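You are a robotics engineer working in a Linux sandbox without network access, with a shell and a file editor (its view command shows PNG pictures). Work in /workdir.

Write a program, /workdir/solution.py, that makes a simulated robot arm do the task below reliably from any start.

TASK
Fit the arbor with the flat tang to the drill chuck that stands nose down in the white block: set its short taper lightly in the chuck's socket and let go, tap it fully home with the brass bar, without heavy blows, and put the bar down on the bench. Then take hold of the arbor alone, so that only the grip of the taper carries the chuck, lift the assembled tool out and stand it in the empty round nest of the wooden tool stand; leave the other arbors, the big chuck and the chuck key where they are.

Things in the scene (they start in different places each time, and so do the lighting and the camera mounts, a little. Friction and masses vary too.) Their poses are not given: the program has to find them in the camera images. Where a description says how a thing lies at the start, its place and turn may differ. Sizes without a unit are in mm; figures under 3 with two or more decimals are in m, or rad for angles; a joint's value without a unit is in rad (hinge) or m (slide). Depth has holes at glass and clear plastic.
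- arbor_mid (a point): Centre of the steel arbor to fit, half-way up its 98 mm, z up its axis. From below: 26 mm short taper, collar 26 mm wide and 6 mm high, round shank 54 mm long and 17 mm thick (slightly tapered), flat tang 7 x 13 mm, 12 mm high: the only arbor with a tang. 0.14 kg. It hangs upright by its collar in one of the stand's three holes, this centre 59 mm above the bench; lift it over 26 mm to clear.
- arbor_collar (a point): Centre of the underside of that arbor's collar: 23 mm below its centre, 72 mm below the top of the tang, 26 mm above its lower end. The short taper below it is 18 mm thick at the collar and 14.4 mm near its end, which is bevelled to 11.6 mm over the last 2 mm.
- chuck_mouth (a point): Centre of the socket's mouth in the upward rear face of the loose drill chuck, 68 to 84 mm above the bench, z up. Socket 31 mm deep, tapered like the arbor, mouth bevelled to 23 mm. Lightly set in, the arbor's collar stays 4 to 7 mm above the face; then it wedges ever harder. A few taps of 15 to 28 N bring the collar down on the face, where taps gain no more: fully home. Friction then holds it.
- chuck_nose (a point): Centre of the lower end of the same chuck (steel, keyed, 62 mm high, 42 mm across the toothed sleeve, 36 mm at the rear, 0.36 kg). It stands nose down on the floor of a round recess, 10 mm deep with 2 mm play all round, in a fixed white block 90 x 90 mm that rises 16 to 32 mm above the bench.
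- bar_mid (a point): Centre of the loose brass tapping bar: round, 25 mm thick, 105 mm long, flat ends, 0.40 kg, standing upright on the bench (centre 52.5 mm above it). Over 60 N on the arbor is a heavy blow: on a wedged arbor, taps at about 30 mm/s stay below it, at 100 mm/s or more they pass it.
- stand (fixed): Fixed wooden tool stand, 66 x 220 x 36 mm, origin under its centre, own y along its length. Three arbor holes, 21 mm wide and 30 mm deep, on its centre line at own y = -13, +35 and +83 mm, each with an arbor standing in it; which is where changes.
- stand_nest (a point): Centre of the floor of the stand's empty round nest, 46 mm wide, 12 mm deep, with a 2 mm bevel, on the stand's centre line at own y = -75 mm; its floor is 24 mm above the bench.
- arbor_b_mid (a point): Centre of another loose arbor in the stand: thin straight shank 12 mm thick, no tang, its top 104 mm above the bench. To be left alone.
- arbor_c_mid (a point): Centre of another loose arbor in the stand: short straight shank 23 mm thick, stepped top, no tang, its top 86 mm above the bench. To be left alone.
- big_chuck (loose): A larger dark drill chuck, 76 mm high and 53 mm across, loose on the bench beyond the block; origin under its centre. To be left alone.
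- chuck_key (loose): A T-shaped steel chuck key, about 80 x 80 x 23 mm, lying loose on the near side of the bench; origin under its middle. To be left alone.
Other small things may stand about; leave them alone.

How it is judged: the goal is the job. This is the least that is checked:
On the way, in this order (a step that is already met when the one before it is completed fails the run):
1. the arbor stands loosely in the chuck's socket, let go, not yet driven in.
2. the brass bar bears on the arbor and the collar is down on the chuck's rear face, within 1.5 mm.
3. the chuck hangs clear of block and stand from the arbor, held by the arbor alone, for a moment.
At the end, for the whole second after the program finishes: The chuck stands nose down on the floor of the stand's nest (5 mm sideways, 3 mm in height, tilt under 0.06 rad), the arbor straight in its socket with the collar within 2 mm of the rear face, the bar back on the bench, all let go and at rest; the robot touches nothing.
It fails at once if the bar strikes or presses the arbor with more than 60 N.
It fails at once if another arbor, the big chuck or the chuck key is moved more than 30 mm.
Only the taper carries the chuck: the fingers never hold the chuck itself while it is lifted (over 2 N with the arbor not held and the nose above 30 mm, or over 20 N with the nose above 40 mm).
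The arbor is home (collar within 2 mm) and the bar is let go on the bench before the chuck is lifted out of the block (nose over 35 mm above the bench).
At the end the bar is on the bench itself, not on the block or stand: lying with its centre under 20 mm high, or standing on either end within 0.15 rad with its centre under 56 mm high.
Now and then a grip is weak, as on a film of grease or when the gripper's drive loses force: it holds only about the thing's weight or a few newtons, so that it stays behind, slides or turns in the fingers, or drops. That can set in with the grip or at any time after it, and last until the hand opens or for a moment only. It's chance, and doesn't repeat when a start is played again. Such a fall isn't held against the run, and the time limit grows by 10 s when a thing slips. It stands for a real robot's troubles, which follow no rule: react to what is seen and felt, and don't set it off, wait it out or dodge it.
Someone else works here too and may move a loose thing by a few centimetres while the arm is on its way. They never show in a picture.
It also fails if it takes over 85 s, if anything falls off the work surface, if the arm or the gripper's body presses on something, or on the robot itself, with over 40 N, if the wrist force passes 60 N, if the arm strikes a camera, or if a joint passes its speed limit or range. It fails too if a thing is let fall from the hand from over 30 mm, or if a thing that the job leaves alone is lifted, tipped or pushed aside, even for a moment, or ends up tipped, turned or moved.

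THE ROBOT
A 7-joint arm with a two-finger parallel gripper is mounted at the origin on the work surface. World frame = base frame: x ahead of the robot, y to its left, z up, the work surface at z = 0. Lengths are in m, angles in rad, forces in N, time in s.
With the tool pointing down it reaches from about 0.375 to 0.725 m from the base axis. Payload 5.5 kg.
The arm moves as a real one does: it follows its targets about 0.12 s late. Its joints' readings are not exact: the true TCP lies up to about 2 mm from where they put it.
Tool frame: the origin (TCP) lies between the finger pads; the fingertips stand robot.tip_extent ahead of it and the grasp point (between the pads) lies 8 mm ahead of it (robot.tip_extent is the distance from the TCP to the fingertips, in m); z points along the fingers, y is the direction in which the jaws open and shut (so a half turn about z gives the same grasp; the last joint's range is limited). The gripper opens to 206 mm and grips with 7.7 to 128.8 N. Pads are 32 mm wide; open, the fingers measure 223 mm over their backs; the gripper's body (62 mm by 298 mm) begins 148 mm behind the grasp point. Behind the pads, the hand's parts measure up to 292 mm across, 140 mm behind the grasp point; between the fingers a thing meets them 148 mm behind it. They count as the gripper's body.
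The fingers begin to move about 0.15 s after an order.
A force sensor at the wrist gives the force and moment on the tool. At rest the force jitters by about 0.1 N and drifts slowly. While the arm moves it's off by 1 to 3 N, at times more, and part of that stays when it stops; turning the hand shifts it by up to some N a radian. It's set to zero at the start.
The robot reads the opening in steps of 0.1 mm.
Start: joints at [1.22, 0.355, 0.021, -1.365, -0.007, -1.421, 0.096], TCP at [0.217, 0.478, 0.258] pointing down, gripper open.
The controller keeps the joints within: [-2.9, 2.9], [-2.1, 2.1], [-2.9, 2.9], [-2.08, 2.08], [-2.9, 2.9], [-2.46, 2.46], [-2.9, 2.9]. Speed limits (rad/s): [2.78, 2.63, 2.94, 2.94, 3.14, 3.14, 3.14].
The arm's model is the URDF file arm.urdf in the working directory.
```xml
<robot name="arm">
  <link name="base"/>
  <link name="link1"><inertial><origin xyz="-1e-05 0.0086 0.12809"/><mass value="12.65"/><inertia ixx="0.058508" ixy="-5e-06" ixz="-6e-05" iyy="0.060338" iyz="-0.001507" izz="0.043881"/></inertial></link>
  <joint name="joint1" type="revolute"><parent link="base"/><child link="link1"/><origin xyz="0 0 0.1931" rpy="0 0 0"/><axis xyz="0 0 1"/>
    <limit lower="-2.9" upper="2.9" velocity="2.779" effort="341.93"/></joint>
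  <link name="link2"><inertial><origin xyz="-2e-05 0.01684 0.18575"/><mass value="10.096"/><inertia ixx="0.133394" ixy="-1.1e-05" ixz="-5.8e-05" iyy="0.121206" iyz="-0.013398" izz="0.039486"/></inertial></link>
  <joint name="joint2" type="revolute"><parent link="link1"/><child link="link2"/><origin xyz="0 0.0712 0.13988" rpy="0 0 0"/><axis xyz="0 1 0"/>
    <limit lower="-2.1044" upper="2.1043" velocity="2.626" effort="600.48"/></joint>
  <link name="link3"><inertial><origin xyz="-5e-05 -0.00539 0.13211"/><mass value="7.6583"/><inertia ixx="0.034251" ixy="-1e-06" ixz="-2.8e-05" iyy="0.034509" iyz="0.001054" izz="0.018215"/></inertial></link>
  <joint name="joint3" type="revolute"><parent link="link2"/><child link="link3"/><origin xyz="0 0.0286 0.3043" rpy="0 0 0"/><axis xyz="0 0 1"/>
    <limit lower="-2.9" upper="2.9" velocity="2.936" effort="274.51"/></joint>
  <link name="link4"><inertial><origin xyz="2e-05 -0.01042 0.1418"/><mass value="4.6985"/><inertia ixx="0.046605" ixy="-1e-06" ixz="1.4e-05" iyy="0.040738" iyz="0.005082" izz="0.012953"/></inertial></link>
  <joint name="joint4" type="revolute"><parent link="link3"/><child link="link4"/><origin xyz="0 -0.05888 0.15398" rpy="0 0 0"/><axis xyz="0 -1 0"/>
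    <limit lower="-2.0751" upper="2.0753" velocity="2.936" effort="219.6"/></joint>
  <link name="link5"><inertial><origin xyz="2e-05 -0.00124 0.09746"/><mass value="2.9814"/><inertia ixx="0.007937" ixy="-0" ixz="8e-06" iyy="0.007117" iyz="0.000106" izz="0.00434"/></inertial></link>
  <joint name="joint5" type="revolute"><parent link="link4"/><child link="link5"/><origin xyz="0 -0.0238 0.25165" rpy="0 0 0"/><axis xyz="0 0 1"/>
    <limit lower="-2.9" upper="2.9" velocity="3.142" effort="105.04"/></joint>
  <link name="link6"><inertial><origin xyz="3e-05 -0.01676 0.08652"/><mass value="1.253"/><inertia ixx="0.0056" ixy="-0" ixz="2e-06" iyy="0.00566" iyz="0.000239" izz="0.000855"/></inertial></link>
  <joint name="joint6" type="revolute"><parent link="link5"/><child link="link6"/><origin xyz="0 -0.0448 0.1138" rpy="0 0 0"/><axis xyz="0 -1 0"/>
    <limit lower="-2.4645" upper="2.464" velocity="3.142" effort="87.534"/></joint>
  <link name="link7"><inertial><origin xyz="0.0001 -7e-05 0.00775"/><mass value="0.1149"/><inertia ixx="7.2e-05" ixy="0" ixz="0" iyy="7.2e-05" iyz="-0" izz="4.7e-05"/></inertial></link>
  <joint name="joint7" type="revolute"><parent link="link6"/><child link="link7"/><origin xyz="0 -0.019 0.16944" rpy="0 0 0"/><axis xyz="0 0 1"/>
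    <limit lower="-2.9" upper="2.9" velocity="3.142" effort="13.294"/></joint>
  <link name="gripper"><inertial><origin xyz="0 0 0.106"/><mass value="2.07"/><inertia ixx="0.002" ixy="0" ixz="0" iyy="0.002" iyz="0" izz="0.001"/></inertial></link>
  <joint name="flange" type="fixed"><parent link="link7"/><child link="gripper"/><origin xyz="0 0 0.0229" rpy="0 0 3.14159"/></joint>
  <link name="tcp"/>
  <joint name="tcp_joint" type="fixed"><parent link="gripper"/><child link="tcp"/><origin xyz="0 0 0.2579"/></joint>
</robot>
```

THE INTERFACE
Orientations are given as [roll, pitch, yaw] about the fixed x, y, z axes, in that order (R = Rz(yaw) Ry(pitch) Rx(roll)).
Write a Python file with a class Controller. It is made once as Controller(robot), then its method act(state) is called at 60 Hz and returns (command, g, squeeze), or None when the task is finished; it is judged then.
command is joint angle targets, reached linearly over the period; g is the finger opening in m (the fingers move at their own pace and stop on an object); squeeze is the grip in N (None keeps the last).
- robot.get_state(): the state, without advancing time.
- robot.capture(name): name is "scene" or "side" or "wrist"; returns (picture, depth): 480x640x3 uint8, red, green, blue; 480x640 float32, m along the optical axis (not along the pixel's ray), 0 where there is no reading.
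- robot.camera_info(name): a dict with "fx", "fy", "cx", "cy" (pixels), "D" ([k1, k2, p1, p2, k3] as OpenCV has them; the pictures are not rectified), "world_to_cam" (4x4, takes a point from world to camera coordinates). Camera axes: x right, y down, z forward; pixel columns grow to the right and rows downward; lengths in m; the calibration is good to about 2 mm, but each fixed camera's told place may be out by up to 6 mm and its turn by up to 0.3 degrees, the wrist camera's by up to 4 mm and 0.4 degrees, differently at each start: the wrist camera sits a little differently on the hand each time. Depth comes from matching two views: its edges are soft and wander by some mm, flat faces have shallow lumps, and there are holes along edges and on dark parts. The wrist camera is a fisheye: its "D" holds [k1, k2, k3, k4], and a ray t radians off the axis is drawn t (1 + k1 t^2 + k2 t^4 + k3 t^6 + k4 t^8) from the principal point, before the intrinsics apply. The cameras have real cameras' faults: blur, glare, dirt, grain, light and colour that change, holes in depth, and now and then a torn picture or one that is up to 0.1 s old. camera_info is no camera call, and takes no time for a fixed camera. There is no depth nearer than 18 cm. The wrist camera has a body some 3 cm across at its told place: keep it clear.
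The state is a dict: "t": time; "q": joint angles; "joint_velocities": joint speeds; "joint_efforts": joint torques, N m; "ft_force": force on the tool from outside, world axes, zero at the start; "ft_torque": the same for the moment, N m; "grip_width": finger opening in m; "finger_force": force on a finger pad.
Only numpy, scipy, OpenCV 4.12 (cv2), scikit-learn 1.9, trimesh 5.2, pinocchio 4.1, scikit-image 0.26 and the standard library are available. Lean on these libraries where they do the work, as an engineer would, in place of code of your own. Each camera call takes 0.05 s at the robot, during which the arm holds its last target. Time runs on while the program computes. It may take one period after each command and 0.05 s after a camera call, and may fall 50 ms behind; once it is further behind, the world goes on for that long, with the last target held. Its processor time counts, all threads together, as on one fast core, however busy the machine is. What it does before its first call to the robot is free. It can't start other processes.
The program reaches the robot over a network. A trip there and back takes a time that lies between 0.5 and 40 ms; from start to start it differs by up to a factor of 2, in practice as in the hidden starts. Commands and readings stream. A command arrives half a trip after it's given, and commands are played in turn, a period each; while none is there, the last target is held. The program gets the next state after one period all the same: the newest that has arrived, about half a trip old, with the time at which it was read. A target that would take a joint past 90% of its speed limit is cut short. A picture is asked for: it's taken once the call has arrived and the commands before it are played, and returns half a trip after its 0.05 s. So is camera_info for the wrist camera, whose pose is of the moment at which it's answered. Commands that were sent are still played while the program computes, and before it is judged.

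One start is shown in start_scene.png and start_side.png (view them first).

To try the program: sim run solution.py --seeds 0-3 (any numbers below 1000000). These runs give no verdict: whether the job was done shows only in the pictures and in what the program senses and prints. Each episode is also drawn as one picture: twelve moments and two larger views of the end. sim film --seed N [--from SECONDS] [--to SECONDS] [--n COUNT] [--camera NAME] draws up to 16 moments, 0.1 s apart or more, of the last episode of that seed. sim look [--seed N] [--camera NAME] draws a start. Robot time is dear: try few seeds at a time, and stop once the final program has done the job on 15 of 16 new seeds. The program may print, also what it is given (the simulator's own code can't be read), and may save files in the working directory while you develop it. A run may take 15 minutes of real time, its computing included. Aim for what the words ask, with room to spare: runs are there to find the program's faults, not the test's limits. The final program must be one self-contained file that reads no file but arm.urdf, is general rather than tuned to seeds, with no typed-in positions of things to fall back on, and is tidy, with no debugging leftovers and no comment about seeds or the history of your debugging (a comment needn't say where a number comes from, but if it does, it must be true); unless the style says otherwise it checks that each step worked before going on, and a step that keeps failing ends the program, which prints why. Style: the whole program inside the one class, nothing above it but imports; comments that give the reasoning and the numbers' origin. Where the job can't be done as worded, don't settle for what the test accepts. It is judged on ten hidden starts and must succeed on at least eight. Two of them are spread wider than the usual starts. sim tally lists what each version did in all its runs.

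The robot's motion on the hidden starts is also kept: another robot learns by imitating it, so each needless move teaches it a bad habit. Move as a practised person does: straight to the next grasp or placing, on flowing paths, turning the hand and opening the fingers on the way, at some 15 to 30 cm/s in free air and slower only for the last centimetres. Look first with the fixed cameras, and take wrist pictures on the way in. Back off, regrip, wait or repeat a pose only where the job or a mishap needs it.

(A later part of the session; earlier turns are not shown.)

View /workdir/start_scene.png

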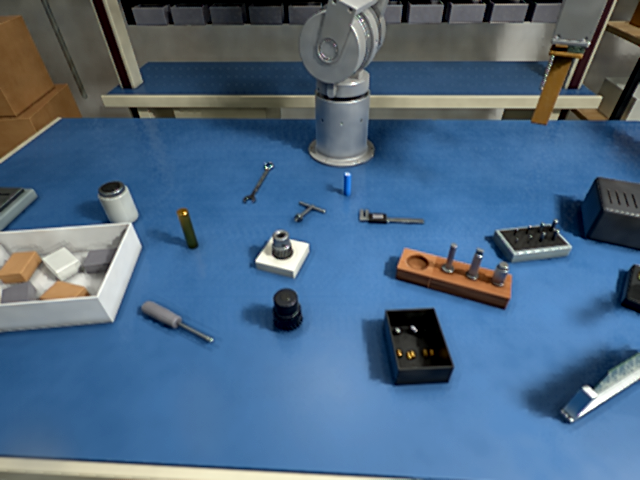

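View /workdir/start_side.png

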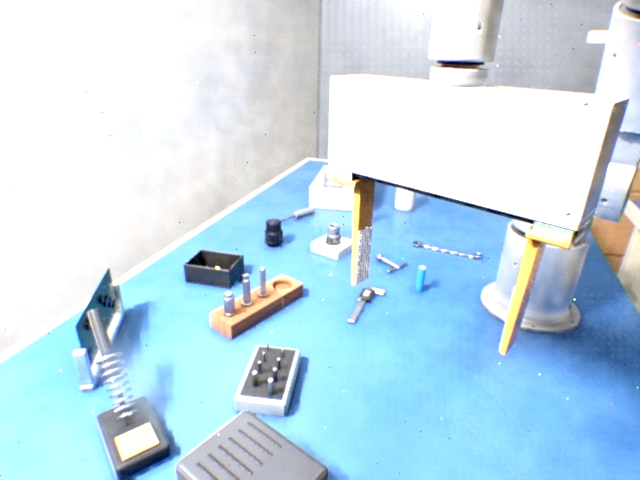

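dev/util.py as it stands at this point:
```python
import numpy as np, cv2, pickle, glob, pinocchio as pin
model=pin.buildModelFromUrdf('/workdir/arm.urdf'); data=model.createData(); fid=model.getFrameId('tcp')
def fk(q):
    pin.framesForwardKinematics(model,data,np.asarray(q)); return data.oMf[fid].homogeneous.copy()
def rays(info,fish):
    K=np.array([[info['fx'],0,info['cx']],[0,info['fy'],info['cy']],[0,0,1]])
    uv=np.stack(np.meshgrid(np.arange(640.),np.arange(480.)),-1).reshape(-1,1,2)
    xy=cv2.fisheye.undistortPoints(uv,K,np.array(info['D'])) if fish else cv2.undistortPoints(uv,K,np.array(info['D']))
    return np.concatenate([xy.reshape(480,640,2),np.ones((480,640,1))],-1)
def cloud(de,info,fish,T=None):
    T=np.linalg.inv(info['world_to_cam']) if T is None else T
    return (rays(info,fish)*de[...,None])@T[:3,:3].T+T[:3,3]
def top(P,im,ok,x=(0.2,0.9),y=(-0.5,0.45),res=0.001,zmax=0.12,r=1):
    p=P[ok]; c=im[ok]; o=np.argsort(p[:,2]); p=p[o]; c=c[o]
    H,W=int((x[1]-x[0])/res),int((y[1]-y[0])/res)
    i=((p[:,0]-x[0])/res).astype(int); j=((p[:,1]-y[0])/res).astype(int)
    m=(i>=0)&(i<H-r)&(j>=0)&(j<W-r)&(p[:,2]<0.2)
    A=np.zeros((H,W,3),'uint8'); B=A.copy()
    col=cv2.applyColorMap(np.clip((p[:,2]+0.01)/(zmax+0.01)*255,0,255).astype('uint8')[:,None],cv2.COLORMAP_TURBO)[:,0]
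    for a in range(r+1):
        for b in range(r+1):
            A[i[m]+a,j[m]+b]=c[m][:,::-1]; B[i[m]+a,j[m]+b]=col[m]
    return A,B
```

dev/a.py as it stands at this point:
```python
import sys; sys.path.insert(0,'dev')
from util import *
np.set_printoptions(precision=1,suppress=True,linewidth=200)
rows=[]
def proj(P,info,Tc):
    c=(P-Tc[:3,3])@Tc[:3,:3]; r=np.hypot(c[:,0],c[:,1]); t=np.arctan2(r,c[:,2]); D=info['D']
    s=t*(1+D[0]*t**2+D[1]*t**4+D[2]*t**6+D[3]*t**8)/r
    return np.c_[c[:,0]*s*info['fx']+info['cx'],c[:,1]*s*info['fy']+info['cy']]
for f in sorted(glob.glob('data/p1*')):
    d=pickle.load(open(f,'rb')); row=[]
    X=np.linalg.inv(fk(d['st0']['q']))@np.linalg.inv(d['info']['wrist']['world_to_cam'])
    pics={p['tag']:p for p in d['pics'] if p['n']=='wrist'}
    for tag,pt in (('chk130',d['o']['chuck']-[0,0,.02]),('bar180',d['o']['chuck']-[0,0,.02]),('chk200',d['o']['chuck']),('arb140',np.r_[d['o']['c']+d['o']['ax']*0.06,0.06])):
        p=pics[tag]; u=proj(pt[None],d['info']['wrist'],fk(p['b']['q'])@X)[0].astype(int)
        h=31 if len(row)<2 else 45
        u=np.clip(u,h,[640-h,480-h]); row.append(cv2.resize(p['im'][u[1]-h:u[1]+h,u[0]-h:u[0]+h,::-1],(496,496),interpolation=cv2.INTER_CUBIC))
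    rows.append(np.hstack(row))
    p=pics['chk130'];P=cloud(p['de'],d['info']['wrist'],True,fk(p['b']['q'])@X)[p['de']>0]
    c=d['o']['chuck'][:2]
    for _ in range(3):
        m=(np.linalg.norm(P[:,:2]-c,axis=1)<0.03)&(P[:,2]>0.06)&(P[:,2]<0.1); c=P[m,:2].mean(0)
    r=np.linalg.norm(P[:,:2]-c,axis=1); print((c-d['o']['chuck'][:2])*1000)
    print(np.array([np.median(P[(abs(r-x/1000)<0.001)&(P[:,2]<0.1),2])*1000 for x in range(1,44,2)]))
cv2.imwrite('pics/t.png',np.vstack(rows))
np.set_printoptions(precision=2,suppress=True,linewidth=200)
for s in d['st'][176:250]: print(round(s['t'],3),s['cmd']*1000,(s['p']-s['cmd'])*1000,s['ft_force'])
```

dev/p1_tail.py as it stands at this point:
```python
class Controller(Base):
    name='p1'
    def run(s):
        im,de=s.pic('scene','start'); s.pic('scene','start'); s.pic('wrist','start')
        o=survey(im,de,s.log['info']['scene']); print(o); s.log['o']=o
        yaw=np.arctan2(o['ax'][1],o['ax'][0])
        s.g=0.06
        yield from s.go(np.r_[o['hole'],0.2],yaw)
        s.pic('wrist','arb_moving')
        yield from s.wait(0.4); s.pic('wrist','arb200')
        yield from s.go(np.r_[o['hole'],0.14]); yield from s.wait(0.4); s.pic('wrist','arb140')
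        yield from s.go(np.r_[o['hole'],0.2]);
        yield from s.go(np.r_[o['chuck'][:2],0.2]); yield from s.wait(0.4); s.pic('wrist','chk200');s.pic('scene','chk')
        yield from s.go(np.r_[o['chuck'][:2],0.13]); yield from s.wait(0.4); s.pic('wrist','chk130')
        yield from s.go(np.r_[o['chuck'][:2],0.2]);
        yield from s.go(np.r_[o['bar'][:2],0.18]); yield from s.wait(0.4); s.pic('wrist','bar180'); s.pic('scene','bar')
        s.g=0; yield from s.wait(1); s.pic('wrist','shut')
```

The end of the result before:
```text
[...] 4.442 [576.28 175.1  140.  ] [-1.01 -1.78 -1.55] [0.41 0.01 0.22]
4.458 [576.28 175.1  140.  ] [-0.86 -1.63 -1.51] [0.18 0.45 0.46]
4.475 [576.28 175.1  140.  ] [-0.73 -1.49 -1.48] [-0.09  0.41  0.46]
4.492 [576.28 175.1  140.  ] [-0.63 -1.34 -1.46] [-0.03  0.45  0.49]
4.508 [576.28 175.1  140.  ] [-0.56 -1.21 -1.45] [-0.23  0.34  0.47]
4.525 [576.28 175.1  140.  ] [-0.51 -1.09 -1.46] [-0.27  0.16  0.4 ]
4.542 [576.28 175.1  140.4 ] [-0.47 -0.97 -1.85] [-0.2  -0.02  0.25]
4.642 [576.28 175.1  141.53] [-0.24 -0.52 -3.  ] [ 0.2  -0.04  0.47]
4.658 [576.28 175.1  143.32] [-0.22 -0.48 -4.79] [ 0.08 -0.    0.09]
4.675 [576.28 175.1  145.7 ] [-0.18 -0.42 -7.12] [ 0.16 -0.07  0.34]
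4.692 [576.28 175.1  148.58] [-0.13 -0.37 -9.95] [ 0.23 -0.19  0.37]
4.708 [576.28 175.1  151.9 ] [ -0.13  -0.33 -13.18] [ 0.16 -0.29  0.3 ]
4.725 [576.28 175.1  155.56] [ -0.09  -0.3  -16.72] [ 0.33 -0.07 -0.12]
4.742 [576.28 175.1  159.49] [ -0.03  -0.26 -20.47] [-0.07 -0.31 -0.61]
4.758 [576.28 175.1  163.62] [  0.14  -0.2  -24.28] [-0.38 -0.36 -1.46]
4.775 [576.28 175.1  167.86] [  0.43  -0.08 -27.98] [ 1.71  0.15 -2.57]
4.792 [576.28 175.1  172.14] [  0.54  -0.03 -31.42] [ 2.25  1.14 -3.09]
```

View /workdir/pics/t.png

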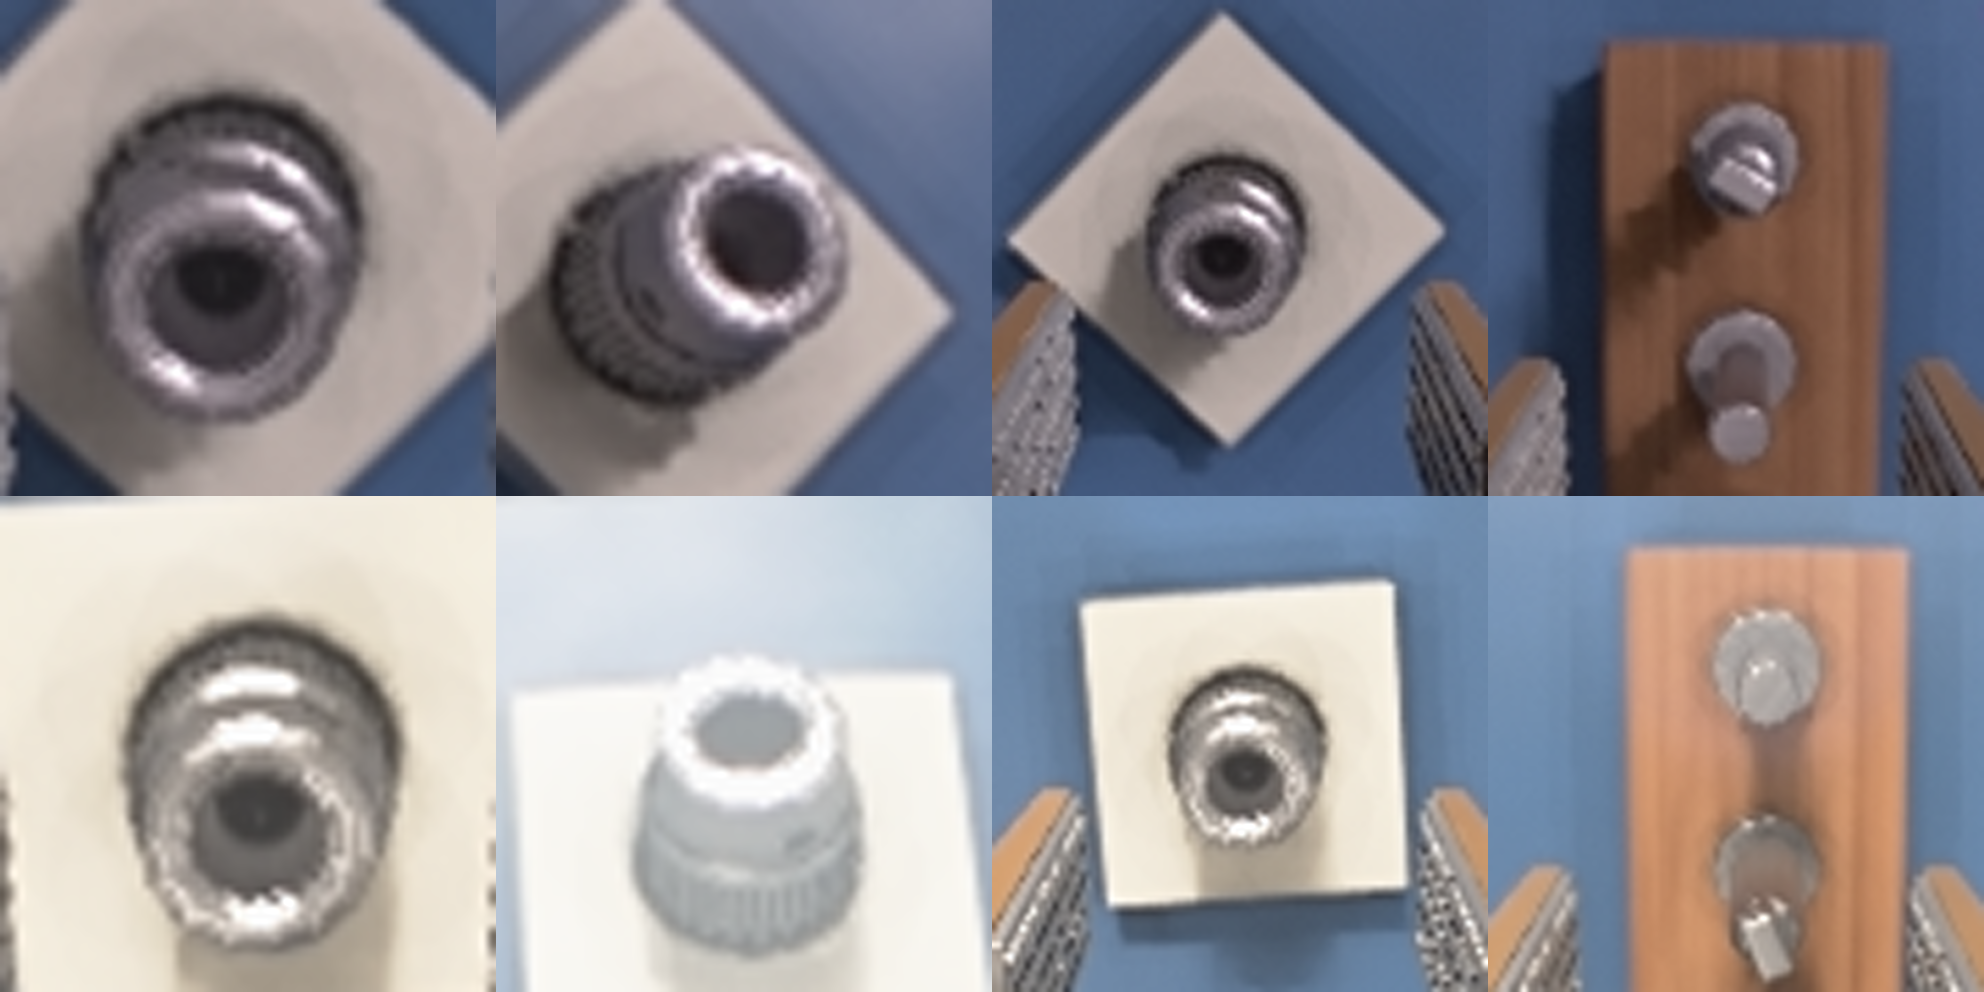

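```bash
cd /workdir; cat > solution.py <<'E'
import collections
import itertools
import types

import cv2
import numpy as np
import pinocchio as pin
from scipy.interpolate import CubicHermiteSpline


class Controller:
    """Fits the tanged arbor to the drill chuck, taps it home and stands the tool in the nest."""

    DT = 1 / 60
    UP = np.array([0.0, 0.0, 1.0])

    STAND_HALF = np.array([0.033, 0.110])
    STAND_TOP = 0.036
    HOLES = (-0.013, 0.035, 0.083)
    NEST_Y, NEST_FLOOR = -0.075, 0.024
    TAPER, ARBOR_TOP = 0.026, 0.072
    CHUCK_LENGTH, RECESS = 0.062, 0.010
    BAR_LENGTH, BAR_RADIUS = 0.105, 0.0125

    FAST, ACCEL = 0.28, 0.7
    LOOK_SPEED = 0.05

    class Failure(Exception):
        """A step that cannot be completed."""

    def __init__(self, robot):
        cv2.setNumThreads(1)
        self.model = pin.buildModelFromUrdf("arm.urdf")
        self.data = self.model.createData()
        self.tcp_frame = self.model.getFrameId("tcp")
        self.robot = robot
        self.tip = robot.tip_extent
        self.state = robot.get_state()
        self.q = np.array(self.state["q"])
        pose = self.forward(self.q)
        self.pos, self.rot = pose[:3, 3], pose[:3, :3]
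        self.vel = np.zeros(3)
        self.opening, self.squeeze = self.state["grip_width"], 40.0
        self.forces = collections.deque([np.zeros(3)], maxlen=30)
        self.cameras = {name: robot.camera_info(name) for name in ("scene", "side", "wrist")}
        self.mount = np.linalg.inv(self.cameras["wrist"]["world_to_cam"] @ pose)
        self.steps = self.job()

    def act(self, state):
        self.state = state
        self.forces.append(np.array(state["ft_force"]))
        before = self.pos.copy()
        try:
            next(self.steps)
            self.q = self.inverse(self.pos, self.rot, self.q)
        except StopIteration:
            return None
        except self.Failure as failure:
            print(f"Stopped at {state['t']:.1f} s: {failure}")
            return None
        self.vel = (self.pos - before) / self.DT
        return self.q, self.opening, self.squeeze

    # ------------------------------------------------------------------ kinematics

    def forward(self, q):
        pin.framesForwardKinematics(self.model, self.data, np.asarray(q))
        return self.data.oMf[self.tcp_frame].homogeneous.copy()

    def inverse(self, pos, rot, q, rounds=3):
        q = q.copy()
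        for _ in range(rounds):
            pose = self.forward(q)
            error = np.r_[pos - pose[:3, 3], pin.log3(rot @ pose[:3, :3].T)]
            jac = pin.computeFrameJacobian(self.model, self.data, q, self.tcp_frame, pin.LOCAL_WORLD_ALIGNED)
            inv = jac.T @ np.linalg.inv(jac @ jac.T + 1e-5 * np.eye(6))
            drift = np.zeros(7)
            drift[2] = -0.005 * q[2]
            q += inv @ (error - jac @ drift) + drift
        return q

    @staticmethod
    def pointing_down(yaw):
        c, s = np.cos(yaw), np.sin(yaw)
        return np.array([[c, s, 0.0], [s, -c, 0.0], [0.0, 0.0, -1.0]])

    @property
    def tcp(self):
        return self.forward(self.state["q"])[:3, 3]

    def force(self, ticks):
        return np.mean(list(self.forces)[-ticks:], axis=0)

    # ------------------------------------------------------------------ pictures

    def look(self, name, held=None):
        before = self.robot.get_state()
        picture, depth = self.robot.capture(name)
        after = self.robot.get_state()
        return self.view_of(name, picture, depth, before, after, held)

    def view_of(self, name, picture, depth, before, after, held=None):
        view = types.SimpleNamespace(name=name, picture=picture, depth=depth, free=np.ones(depth.shape, np.uint8))
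        if name == "wrist":
            path = CubicHermiteSpline([before["t"], after["t"]], [before["q"], after["q"]],
                                      [before["joint_velocities"], after["joint_velocities"]])
            view.hand = self.forward(path(after["t"] - 0.05))
            view.pose = view.hand @ self.mount
            self.mask_hand(view, after["grip_width"], held)
            centre = pivot = view.hand[:3, 3]
            radius = 0.2
        else:
            view.pose = np.linalg.inv(self.cameras[name]["world_to_cam"])
            centre, pivot, radius = np.array([0.55, 0.0, 0.0]), view.pose[:3, 3], 0.4
        points = self.cloud(view, centre, radius, stride=4)
        design = np.c_[points[:, :2] - pivot[:2], np.ones(len(points))]
        plane = np.zeros(3)
        for tolerance in (0.02, 0.006, 0.003):
            bench = np.abs(points[:, 2] - design @ plane) < tolerance
            if bench.sum() > 100:
                plane = np.linalg.lstsq(design[bench], points[bench, 2], rcond=None)[0]
        turn = pin.exp3(np.array([-plane[1], plane[0], 0.0]))
        view.pose[:3, :3] = turn @ view.pose[:3, :3]
        view.pose[:3, 3] = pivot + turn @ (view.pose[:3, 3] - pivot) - plane[2] * self.UP
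        view.plane = plane
        return view

    def mask_hand(self, view, width, held):
        half = width / 2
        parts = [list(itertools.product((-0.018, 0.018), (s * (half - 0.002), s * (half + 0.011)), (-0.12, self.tip + 0.002)))
                 for s in (-1, 1)]
        for radius, reach in held or ():
            parts.append(np.vstack([self.circle((0, 0, z), radius + 0.003, 12)[0] for z in (-0.05, reach)]))
        for part in parts:
            pixels = self.project(view, np.array(part) @ view.hand[:3, :3].T + view.hand[:3, 3])
            cv2.fillConvexPoly(view.free, cv2.convexHull(np.round(pixels).astype(np.int32)), 0)
        view.free[292:] = 0

    def project(self, view, points):
        info = self.cameras[view.name]
        cam = (points - view.pose[:3, 3]) @ view.pose[:3, :3]
        x, y = cam[..., 0] / cam[..., 2], cam[..., 1] / cam[..., 2]
        r2, d = x * x + y * y + 1e-12, info["D"]
        if view.name == "wrist":
            t = np.arctan(np.sqrt(r2))
            scale = t * np.polyval([*d[::-1], 1], t * t) / np.sqrt(r2)
            x, y = x * scale, y * scale
        else:
            scale = np.polyval([d[4], d[1], d[0], 1], r2)
            x, y = (x * scale + 2 * d[2] * x * y + d[3] * (r2 + 2 * x * x),
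                    y * scale + 2 * d[3] * x * y + d[2] * (r2 + 2 * y * y))
        return np.stack([x * info["fx"] + info["cx"], y * info["fy"] + info["cy"]], -1)

    def lift(self, view, u, v):
        info = self.cameras[view.name]
        xy = np.stack([(u - info["cx"]) / info["fx"], (v - info["cy"]) / info["fy"]], -1)
        if view.name == "wrist":
            t = np.linspace(1e-6, 1.5, 300)
            drawn = t * np.polyval([*info["D"][::-1], 1], t * t)
            xy = xy * np.interp(np.linalg.norm(xy, axis=-1), drawn, np.tan(t) / drawn)[..., None]
        elif np.any(info["D"]) and xy.size:
            xy = cv2.undistortPoints(xy.reshape(-1, 1, 2), np.eye(3), np.asarray(info["D"])).reshape(xy.shape)
        cam = np.concatenate([xy, np.ones_like(xy[..., :1])], -1) * view.depth[v, u][..., None]
        return cam @ view.pose[:3, :3].T + view.pose[:3, 3]

    def window(self, view, points, margin):
        pixels = self.project(view, points).reshape(-1, 2)
        size = np.array(view.depth.shape[::-1])
        low = np.clip(pixels.min(0) - margin, 0, size - 3).astype(int)
        high = np.clip(pixels.max(0) + margin, low + 3, size).astype(int)
        return low, high

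    def cloud(self, view, centre, radius, stride=1, colour=False):
        rim = np.vstack([self.circle((*centre[:2], z), radius, 16)[0] for z in (0.0, 0.13)])
        low, high = self.window(view, rim, 2)
        v, u = np.mgrid[low[1]:high[1]:stride, low[0]:high[0]:stride].reshape(2, -1)
        valid = (view.depth[v, u] > 0) & (view.free[v, u] > 0)
        u, v = u[valid], v[valid]
        points = self.lift(view, u, v)
        if colour:
            points = np.c_[points, self.warmth(view)[v, u]]
        return points[self.apart(points, centre) < radius]

    @staticmethod
    def warmth(view):
        rgb = cv2.blur(view.picture, (3, 3)).astype(np.float32)
        return (rgb[..., 0] - rgb[..., 2]) / (rgb[..., 0] + rgb[..., 2] + 20)

    @staticmethod
    def apart(points, centre):
        return np.hypot(points[..., 0] - centre[0], points[..., 1] - centre[1])

    # An outline is a pair of arrays: points on a thing's edges, and the edges' directions there.

    @staticmethod
    def circle(centre, radius, count=48):
        angle = np.linspace(0, 2 * np.pi, count, endpoint=False)
        cos, sin, zero = np.cos(angle), np.sin(angle), np.zeros(count)
        return np.array(centre) + radius * np.c_[cos, sin, zero], np.c_[-sin, cos, zero]

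    @staticmethod
    def line(start, end, count):
        along = np.subtract(end, start)
        return start + np.outer((np.arange(count) + 0.5) / count, along), np.tile(along / np.linalg.norm(along), (count, 1))

    def rectangle(self, centre, half, angle, spacing=0.004):
        turn = pin.exp3(angle * self.UP)
        corners = [centre + turn @ (x * half[0], y * half[1], 0) for x, y in ((1, 1), (-1, 1), (-1, -1), (1, -1))]
        return self.join(self.line(a, b, int(np.linalg.norm(a - b) / spacing) + 1)
                         for a, b in zip(corners, corners[1:] + corners[:1]))

    @staticmethod
    def join(outlines):
        return tuple(np.vstack(part) for part in zip(*outlines))

    def fit(self, view, outline, motions, spans, blur=0.8):
        points, tangents = outline
        pixels = self.project(view, points)
        along = self.project(view, points + 1e-4 * tangents) - pixels
        normal = (along[:, ::-1] * (1, -1) / np.linalg.norm(along, axis=1, keepdims=True)).astype(np.float32)
        flow = np.array([(self.project(view, points + 1e-4 * m) - pixels) / 1e-4 for m in motions])
        rate = np.abs(flow).max(axis=(1, 2))
        low, high = self.window(view, points, rate @ spans + 6)
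        crop = np.s_[low[1]:high[1], low[0]:high[0]]
        image = cv2.GaussianBlur(np.sqrt(view.picture[crop].astype(np.float32)), (0, 0), blur)
        free = view.free[crop][..., None] / np.float32(8)
        grad_x, grad_y = (cv2.Sobel(image, cv2.CV_32F, dx, 1 - dx) * free for dx in (1, 0))
        best, reach = np.zeros(len(spans)), np.array(spans, float)
        for step in (1.4, 0.5, 0.15):
            axes = [np.linspace(-r, r, 2 * int(np.ceil(r * k / step)) + 1) for r, k in zip(reach, rate)]
            trials = best + np.stack(np.meshgrid(*axes), -1).reshape(-1, len(spans))
            where = (pixels - low + np.tensordot(trials, flow, 1)).astype(np.float32)
            gx, gy = (cv2.remap(g, where, None, cv2.INTER_LINEAR) for g in (grad_x, grad_y))
            nx, ny = normal[:, :1], normal[:, 1:]
            across, lengthwise = (np.sqrt(np.einsum("tpc,tpc->tp", g, g)) for g in (gx * nx + gy * ny, gy * nx - gx * ny))
            edge = np.maximum(across - lengthwise, 0)
            score = (edge / (edge + 1.0)).mean(axis=1)
            best, reach = trials[score.argmax()], 0.8 * step / rate
        return best, score.max()

    def fit_flat(self, view, outline, span, centre=None, turn=0.0):
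        motions, spans = [np.eye(3)[0], np.eye(3)[1]], [span, span]
        if turn:
            motions.append(np.cross(self.UP, outline[0] - centre))
            spans.append(turn)
        return self.fit(view, outline, motions, spans)

    # ------------------------------------------------------------------ finding things

    def calibrate_wrist(self, view, width):
        edges = []
        for side in (-1, 1):
            pad, back = side * width / 2, side * (width / 2 + 0.0085)
            edges += [self.line((0.016, back, 0.012), (0.016, back, -0.09), 24),
                      self.line((0.014, pad, self.tip), (-0.014, pad, self.tip), 16),
                      self.line((-0.016, pad, 0.015), (-0.016, pad, -0.04), 16)]
        in_hand = types.SimpleNamespace(name="wrist", picture=view.picture, depth=view.depth,
                                        free=np.ones_like(view.free), pose=self.mount)
        shift, score = self.fit(in_hand, self.join(edges), np.eye(3), [0.006] * 3)
        return shift, score

    def find_stand(self, view):
        cell = 0.004
        x, y = np.meshgrid(np.arange(0.25, 0.85, cell), np.arange(-0.55, 0.55, cell), indexing="ij")
        pixels = self.project(view, np.stack([x, y, np.full_like(x, self.STAND_TOP)], -1))
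        u, v = (np.clip(np.round(pixels[..., i]).astype(int), 0, view.depth.shape[1 - i] - 1) for i in (0, 1))
        level = np.abs(self.lift(view, u, v)[..., 2] - self.STAND_TOP) < 0.007
        evidence = (level * (0.4 + 0.6 * (self.warmth(view)[v, u] > 0.03))).astype(np.float32)
        kx, ky = np.mgrid[-32:33, -32:33] * cell
        best = (0.0,)
        for angle in np.radians(np.arange(-90, 90, 4)):
            outside = np.maximum(np.abs(kx * np.cos(angle) + ky * np.sin(angle)) - self.STAND_HALF[0],
                                 np.abs(ky * np.cos(angle) - kx * np.sin(angle)) - self.STAND_HALF[1])
            inner, border = outside < 0, (outside >= 0) & (outside < 0.012)
            score = cv2.filter2D(evidence, -1, (inner / inner.sum() - 0.5 * border / border.sum()).astype(np.float32))
            at = np.unravel_index(score.argmax(), score.shape)
            best = max(best, (score[at], x[at], y[at], angle))
        if best[0] < 0.2:
            return None
        stand = np.array(best[1:])
        points = self.cloud(view, stand, 0.12)
        own = (points[points[:, 2] > 0.06] - self.on_stand(stand, 0, 0)) @ pin.exp3(stand[2] * self.UP)
        if np.median(own[np.abs(own[:, 0]) < 0.02, 1]) < 0:
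            stand[2] += np.pi
        return stand, best[0]

    @staticmethod
    def on_stand(stand, y, z):
        return np.array([stand[0] - y * np.sin(stand[2]), stand[1] + y * np.cos(stand[2]), z])

    def refine_stand(self, view, stand, span, turn):
        centre = self.on_stand(stand, 0, self.STAND_TOP)
        outline = self.join([self.rectangle(centre, self.STAND_HALF, stand[2], 0.006),
                             self.circle(self.on_stand(stand, self.NEST_Y, self.STAND_TOP), 0.024, 16),
                             *(self.circle(self.on_stand(stand, y, self.STAND_TOP + 0.005), 0.013, 16) for y in self.HOLES)])
        change, score = self.fit_flat(view, outline, span, centre, turn)
        return stand + change, score

    def peaks(self, points, lowest, highest):
        tall = points[(points[:, 2] > lowest) & (points[:, 2] < highest + 0.03)]
        while len(tall):
            top = tall[tall[:, 2].argmax()]
            near = self.apart(tall, top) < 0.035
            if top[2] < highest and near.sum() > 5:
                cap = tall[near & (tall[:, 2] > top[2] - 0.012)]
                yield np.r_[np.median(cap[:, :2], axis=0), np.percentile(cap[:, 2], 80)]
            tall = tall[~near]

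    def find_chuck(self, points):
        best, found = 0.5, None
        for top in self.peaks(points, 0.055, 0.095):
            away = self.apart(points, top)
            ring, around = points[(away > 0.028) & (away < 0.042), 2], points[(away > 0.07) & (away < 0.085), 2]
            if min(len(ring), len(around)) < 20:
                continue
            block = np.median(ring)
            mouth = block + self.CHUCK_LENGTH - self.RECESS
            score = np.mean(np.abs(ring - block) < 0.004) * np.mean(around < 0.008)
            if 0.011 < block < 0.038 and abs(top[2] - mouth) < 0.01 and score > best - 0.25:
                best, found = score + 0.25, np.r_[top[:2], mouth]
        return found

    def find_bar(self, points):
        best, found = 0.0, None
        for top in self.peaks(points, 0.085, 0.118):
            away = self.apart(points, top)
            body, ring = points[(away < 0.018) & (points[:, 2] > 0.05)], points[(away > 0.025) & (away < 0.045), 2]
            if len(ring) < 20:
                continue
            score = np.mean(ring < 0.02) - 0.6
            if np.median(body[:, 3]) > 0.03 and score > best:
                best, found = score, np.r_[top[:2], self.BAR_LENGTH]
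        return found
E
cat > dev/off.py <<'E'
import sys; sys.path[:0]=['.','dev']
from util import *
import solution, time
np.set_printoptions(precision=4,suppress=True,linewidth=200)
class R:
    tip_extent=0.019
    def __init__(s,d): s.d=d
    def get_state(s): return s.d['st0']
    def camera_info(s,n): return s.d['info'][n]
def load(f):
    d=pickle.load(open(f,'rb'))
    if 'info' not in d:
        st=d['state']; b=dict(st,t=0.075)
        d=dict(st0=st,info={n:d[n+'_info'] for n in('scene','side','wrist')},pics=[dict(n=n,tag='start',im=x[0],de=x[1],a=st,b=b) for n in('scene','side','wrist') for x in d[n][:1]])
    return solution.Controller(R(d)),d
def view(c,p,held=None): return c.view_of(p['n'],p['im'],p['de'],p['a'],p['b'],p.get('held',held))
def draw(c,v,pts,h=60,size=480,centre=None):
    u=c.project(v,pts); m=u.mean(0) if centre is None else c.project(v,np.asarray(centre)); m=np.clip(m.astype(int),h,[640-h,480-h]); k=size/(2*h)
    im=v.picture[...,::-1].copy(); im[v.free==0]=im[v.free==0]*0.8
    im=cv2.resize(im[m[1]-h:m[1]+h,m[0]-h:m[0]+h],(size,size),interpolation=cv2.INTER_CUBIC)
    for x in u: cv2.circle(im,tuple(((x-m+h+.5)*k).astype(int)),1,(0,255,0),-1)
    return im
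def sheet(ims,n=4,f='pics/t.png'):
    while len(ims)%n: ims.append(ims[0]*0)
    cv2.imwrite(f,np.vstack([np.hstack(ims[i:i+n]) for i in range(0,len(ims),n)]))
E
cat > dev/a.py <<'E'
from off import *
ims=[]
for f in sorted(glob.glob('data/p[01]*')):
    c,d=load(f); print(f)
    w=[p for p in d['pics'] if p['n']=='wrist']
    t=time.process_time(); v=view(c,w[0]); t1=time.process_time(); sh,sc=c.calibrate_wrist(v,0.2056); print('cal',sh,sc,v.plane,t1-t,time.process_time()-t1)
    c.mount[:3,3]-=sh
    t=time.process_time(); v=view(c,d['pics'][0]); st,sc=c.find_stand(v); t1=time.process_time(); st2,sc2=c.refine_stand(v,st,0.008,0.05); t2=time.process_time()
    P=c.cloud(v,[0.45,0],0.6,colour=True); P=P[(c.apart(P,[0,0])<0.8)&(P[:,0]>0.2)]
    ch=c.find_chuck(P); bar=c.find_bar(P); print(st,sc,st2,sc2,ch,bar,t1-t,t2-t1,time.process_time()-t2)
    ims.append(draw(c,v,c.rectangle(c.on_stand(st2,0,0.036),c.STAND_HALF,st2[2])[0],70))
    for p in w[1:]:
        v=view(c,p)
        if 'arb' in p['tag']:
            t=time.process_time(); s3,sc=c.refine_stand(v,st2,0.012,0.04); print(p['tag'],s3,sc,v.plane,time.process_time()-t)
            Q=c.cloud(v,s3,0.12)
            for y in c.HOLES:
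                q=Q[c.apart(Q,c.on_stand(s3,y,0))<0.016]
                if len(q)>10: print('   ',np.sort(q[:,2])[-5:].mean().round(4),[(q[:,2]>z).sum() for z in(0.06,0.075,0.09,0.1)])
            if p['tag']!='arb_moving': ims.append(draw(c,v,np.vstack([c.rectangle(c.on_stand(s3,0,0.036),c.STAND_HALF,s3[2])[0]]+[c.circle(c.on_stand(s3,y,0.041),0.013,24)[0] for y in c.HOLES]),70))
        if 'chk' in p['tag']:
            m=c.find_chuck(c.cloud(v,ch,0.1)); print(p['tag'],m,v.plane)
            for r,dz in((0.0095,-0.002),(0.021,-0.044),(0.021,-0.04),(0.021,-0.036),(0.018,-0.003)):
                o=c.circle(m+[0,0,dz],r); print('   ',r,dz,c.fit_flat(v,o,0.004))
            bb=max((c.fit_flat(v,c.rectangle(m-[0,0,0.052],(0.045,0.045),a),0.004,m,0.1)[::-1] for a in np.arange(0,1.57,0.2)),key=lambda x:x[0]); print('   block',bb)
            m[:2]+=bb[1][:2]
            if p['tag']=='chk130': ims.append(draw(c,v,np.vstack([c.circle(m+[0,0,dz],r)[0] for r,dz in((0.0095,-0.002),(0.021,-0.04),(0.018,-0.003))]),30))
        if 'bar' in p['tag']:
            b=c.find_bar(c.cloud(v,bar,0.1,colour=True)); print(b,c.fit_flat(v,c.circle(b,0.0125),0.004))
sheet(ims)
E
python3 dev/a.py
```

View /workdir/pics/t.png

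```text
Traceback (most recent call last):
  File "/workdir/dev/a.py", line 4, in <module>
    c,d=load(f); print(f)
        ~~~~^^^
  File "/workdir/dev/off.py", line 15, in load
    return solution.Controller(R(d)),d
           ~~~~~~~~~~~~~~~~~~~^^^^^^
  File "/workdir/solution.py", line 47, in __init__
    self.steps = self.job()
                 ^^^^^^^^
AttributeError: 'Controller' object has no attribute 'job'
```

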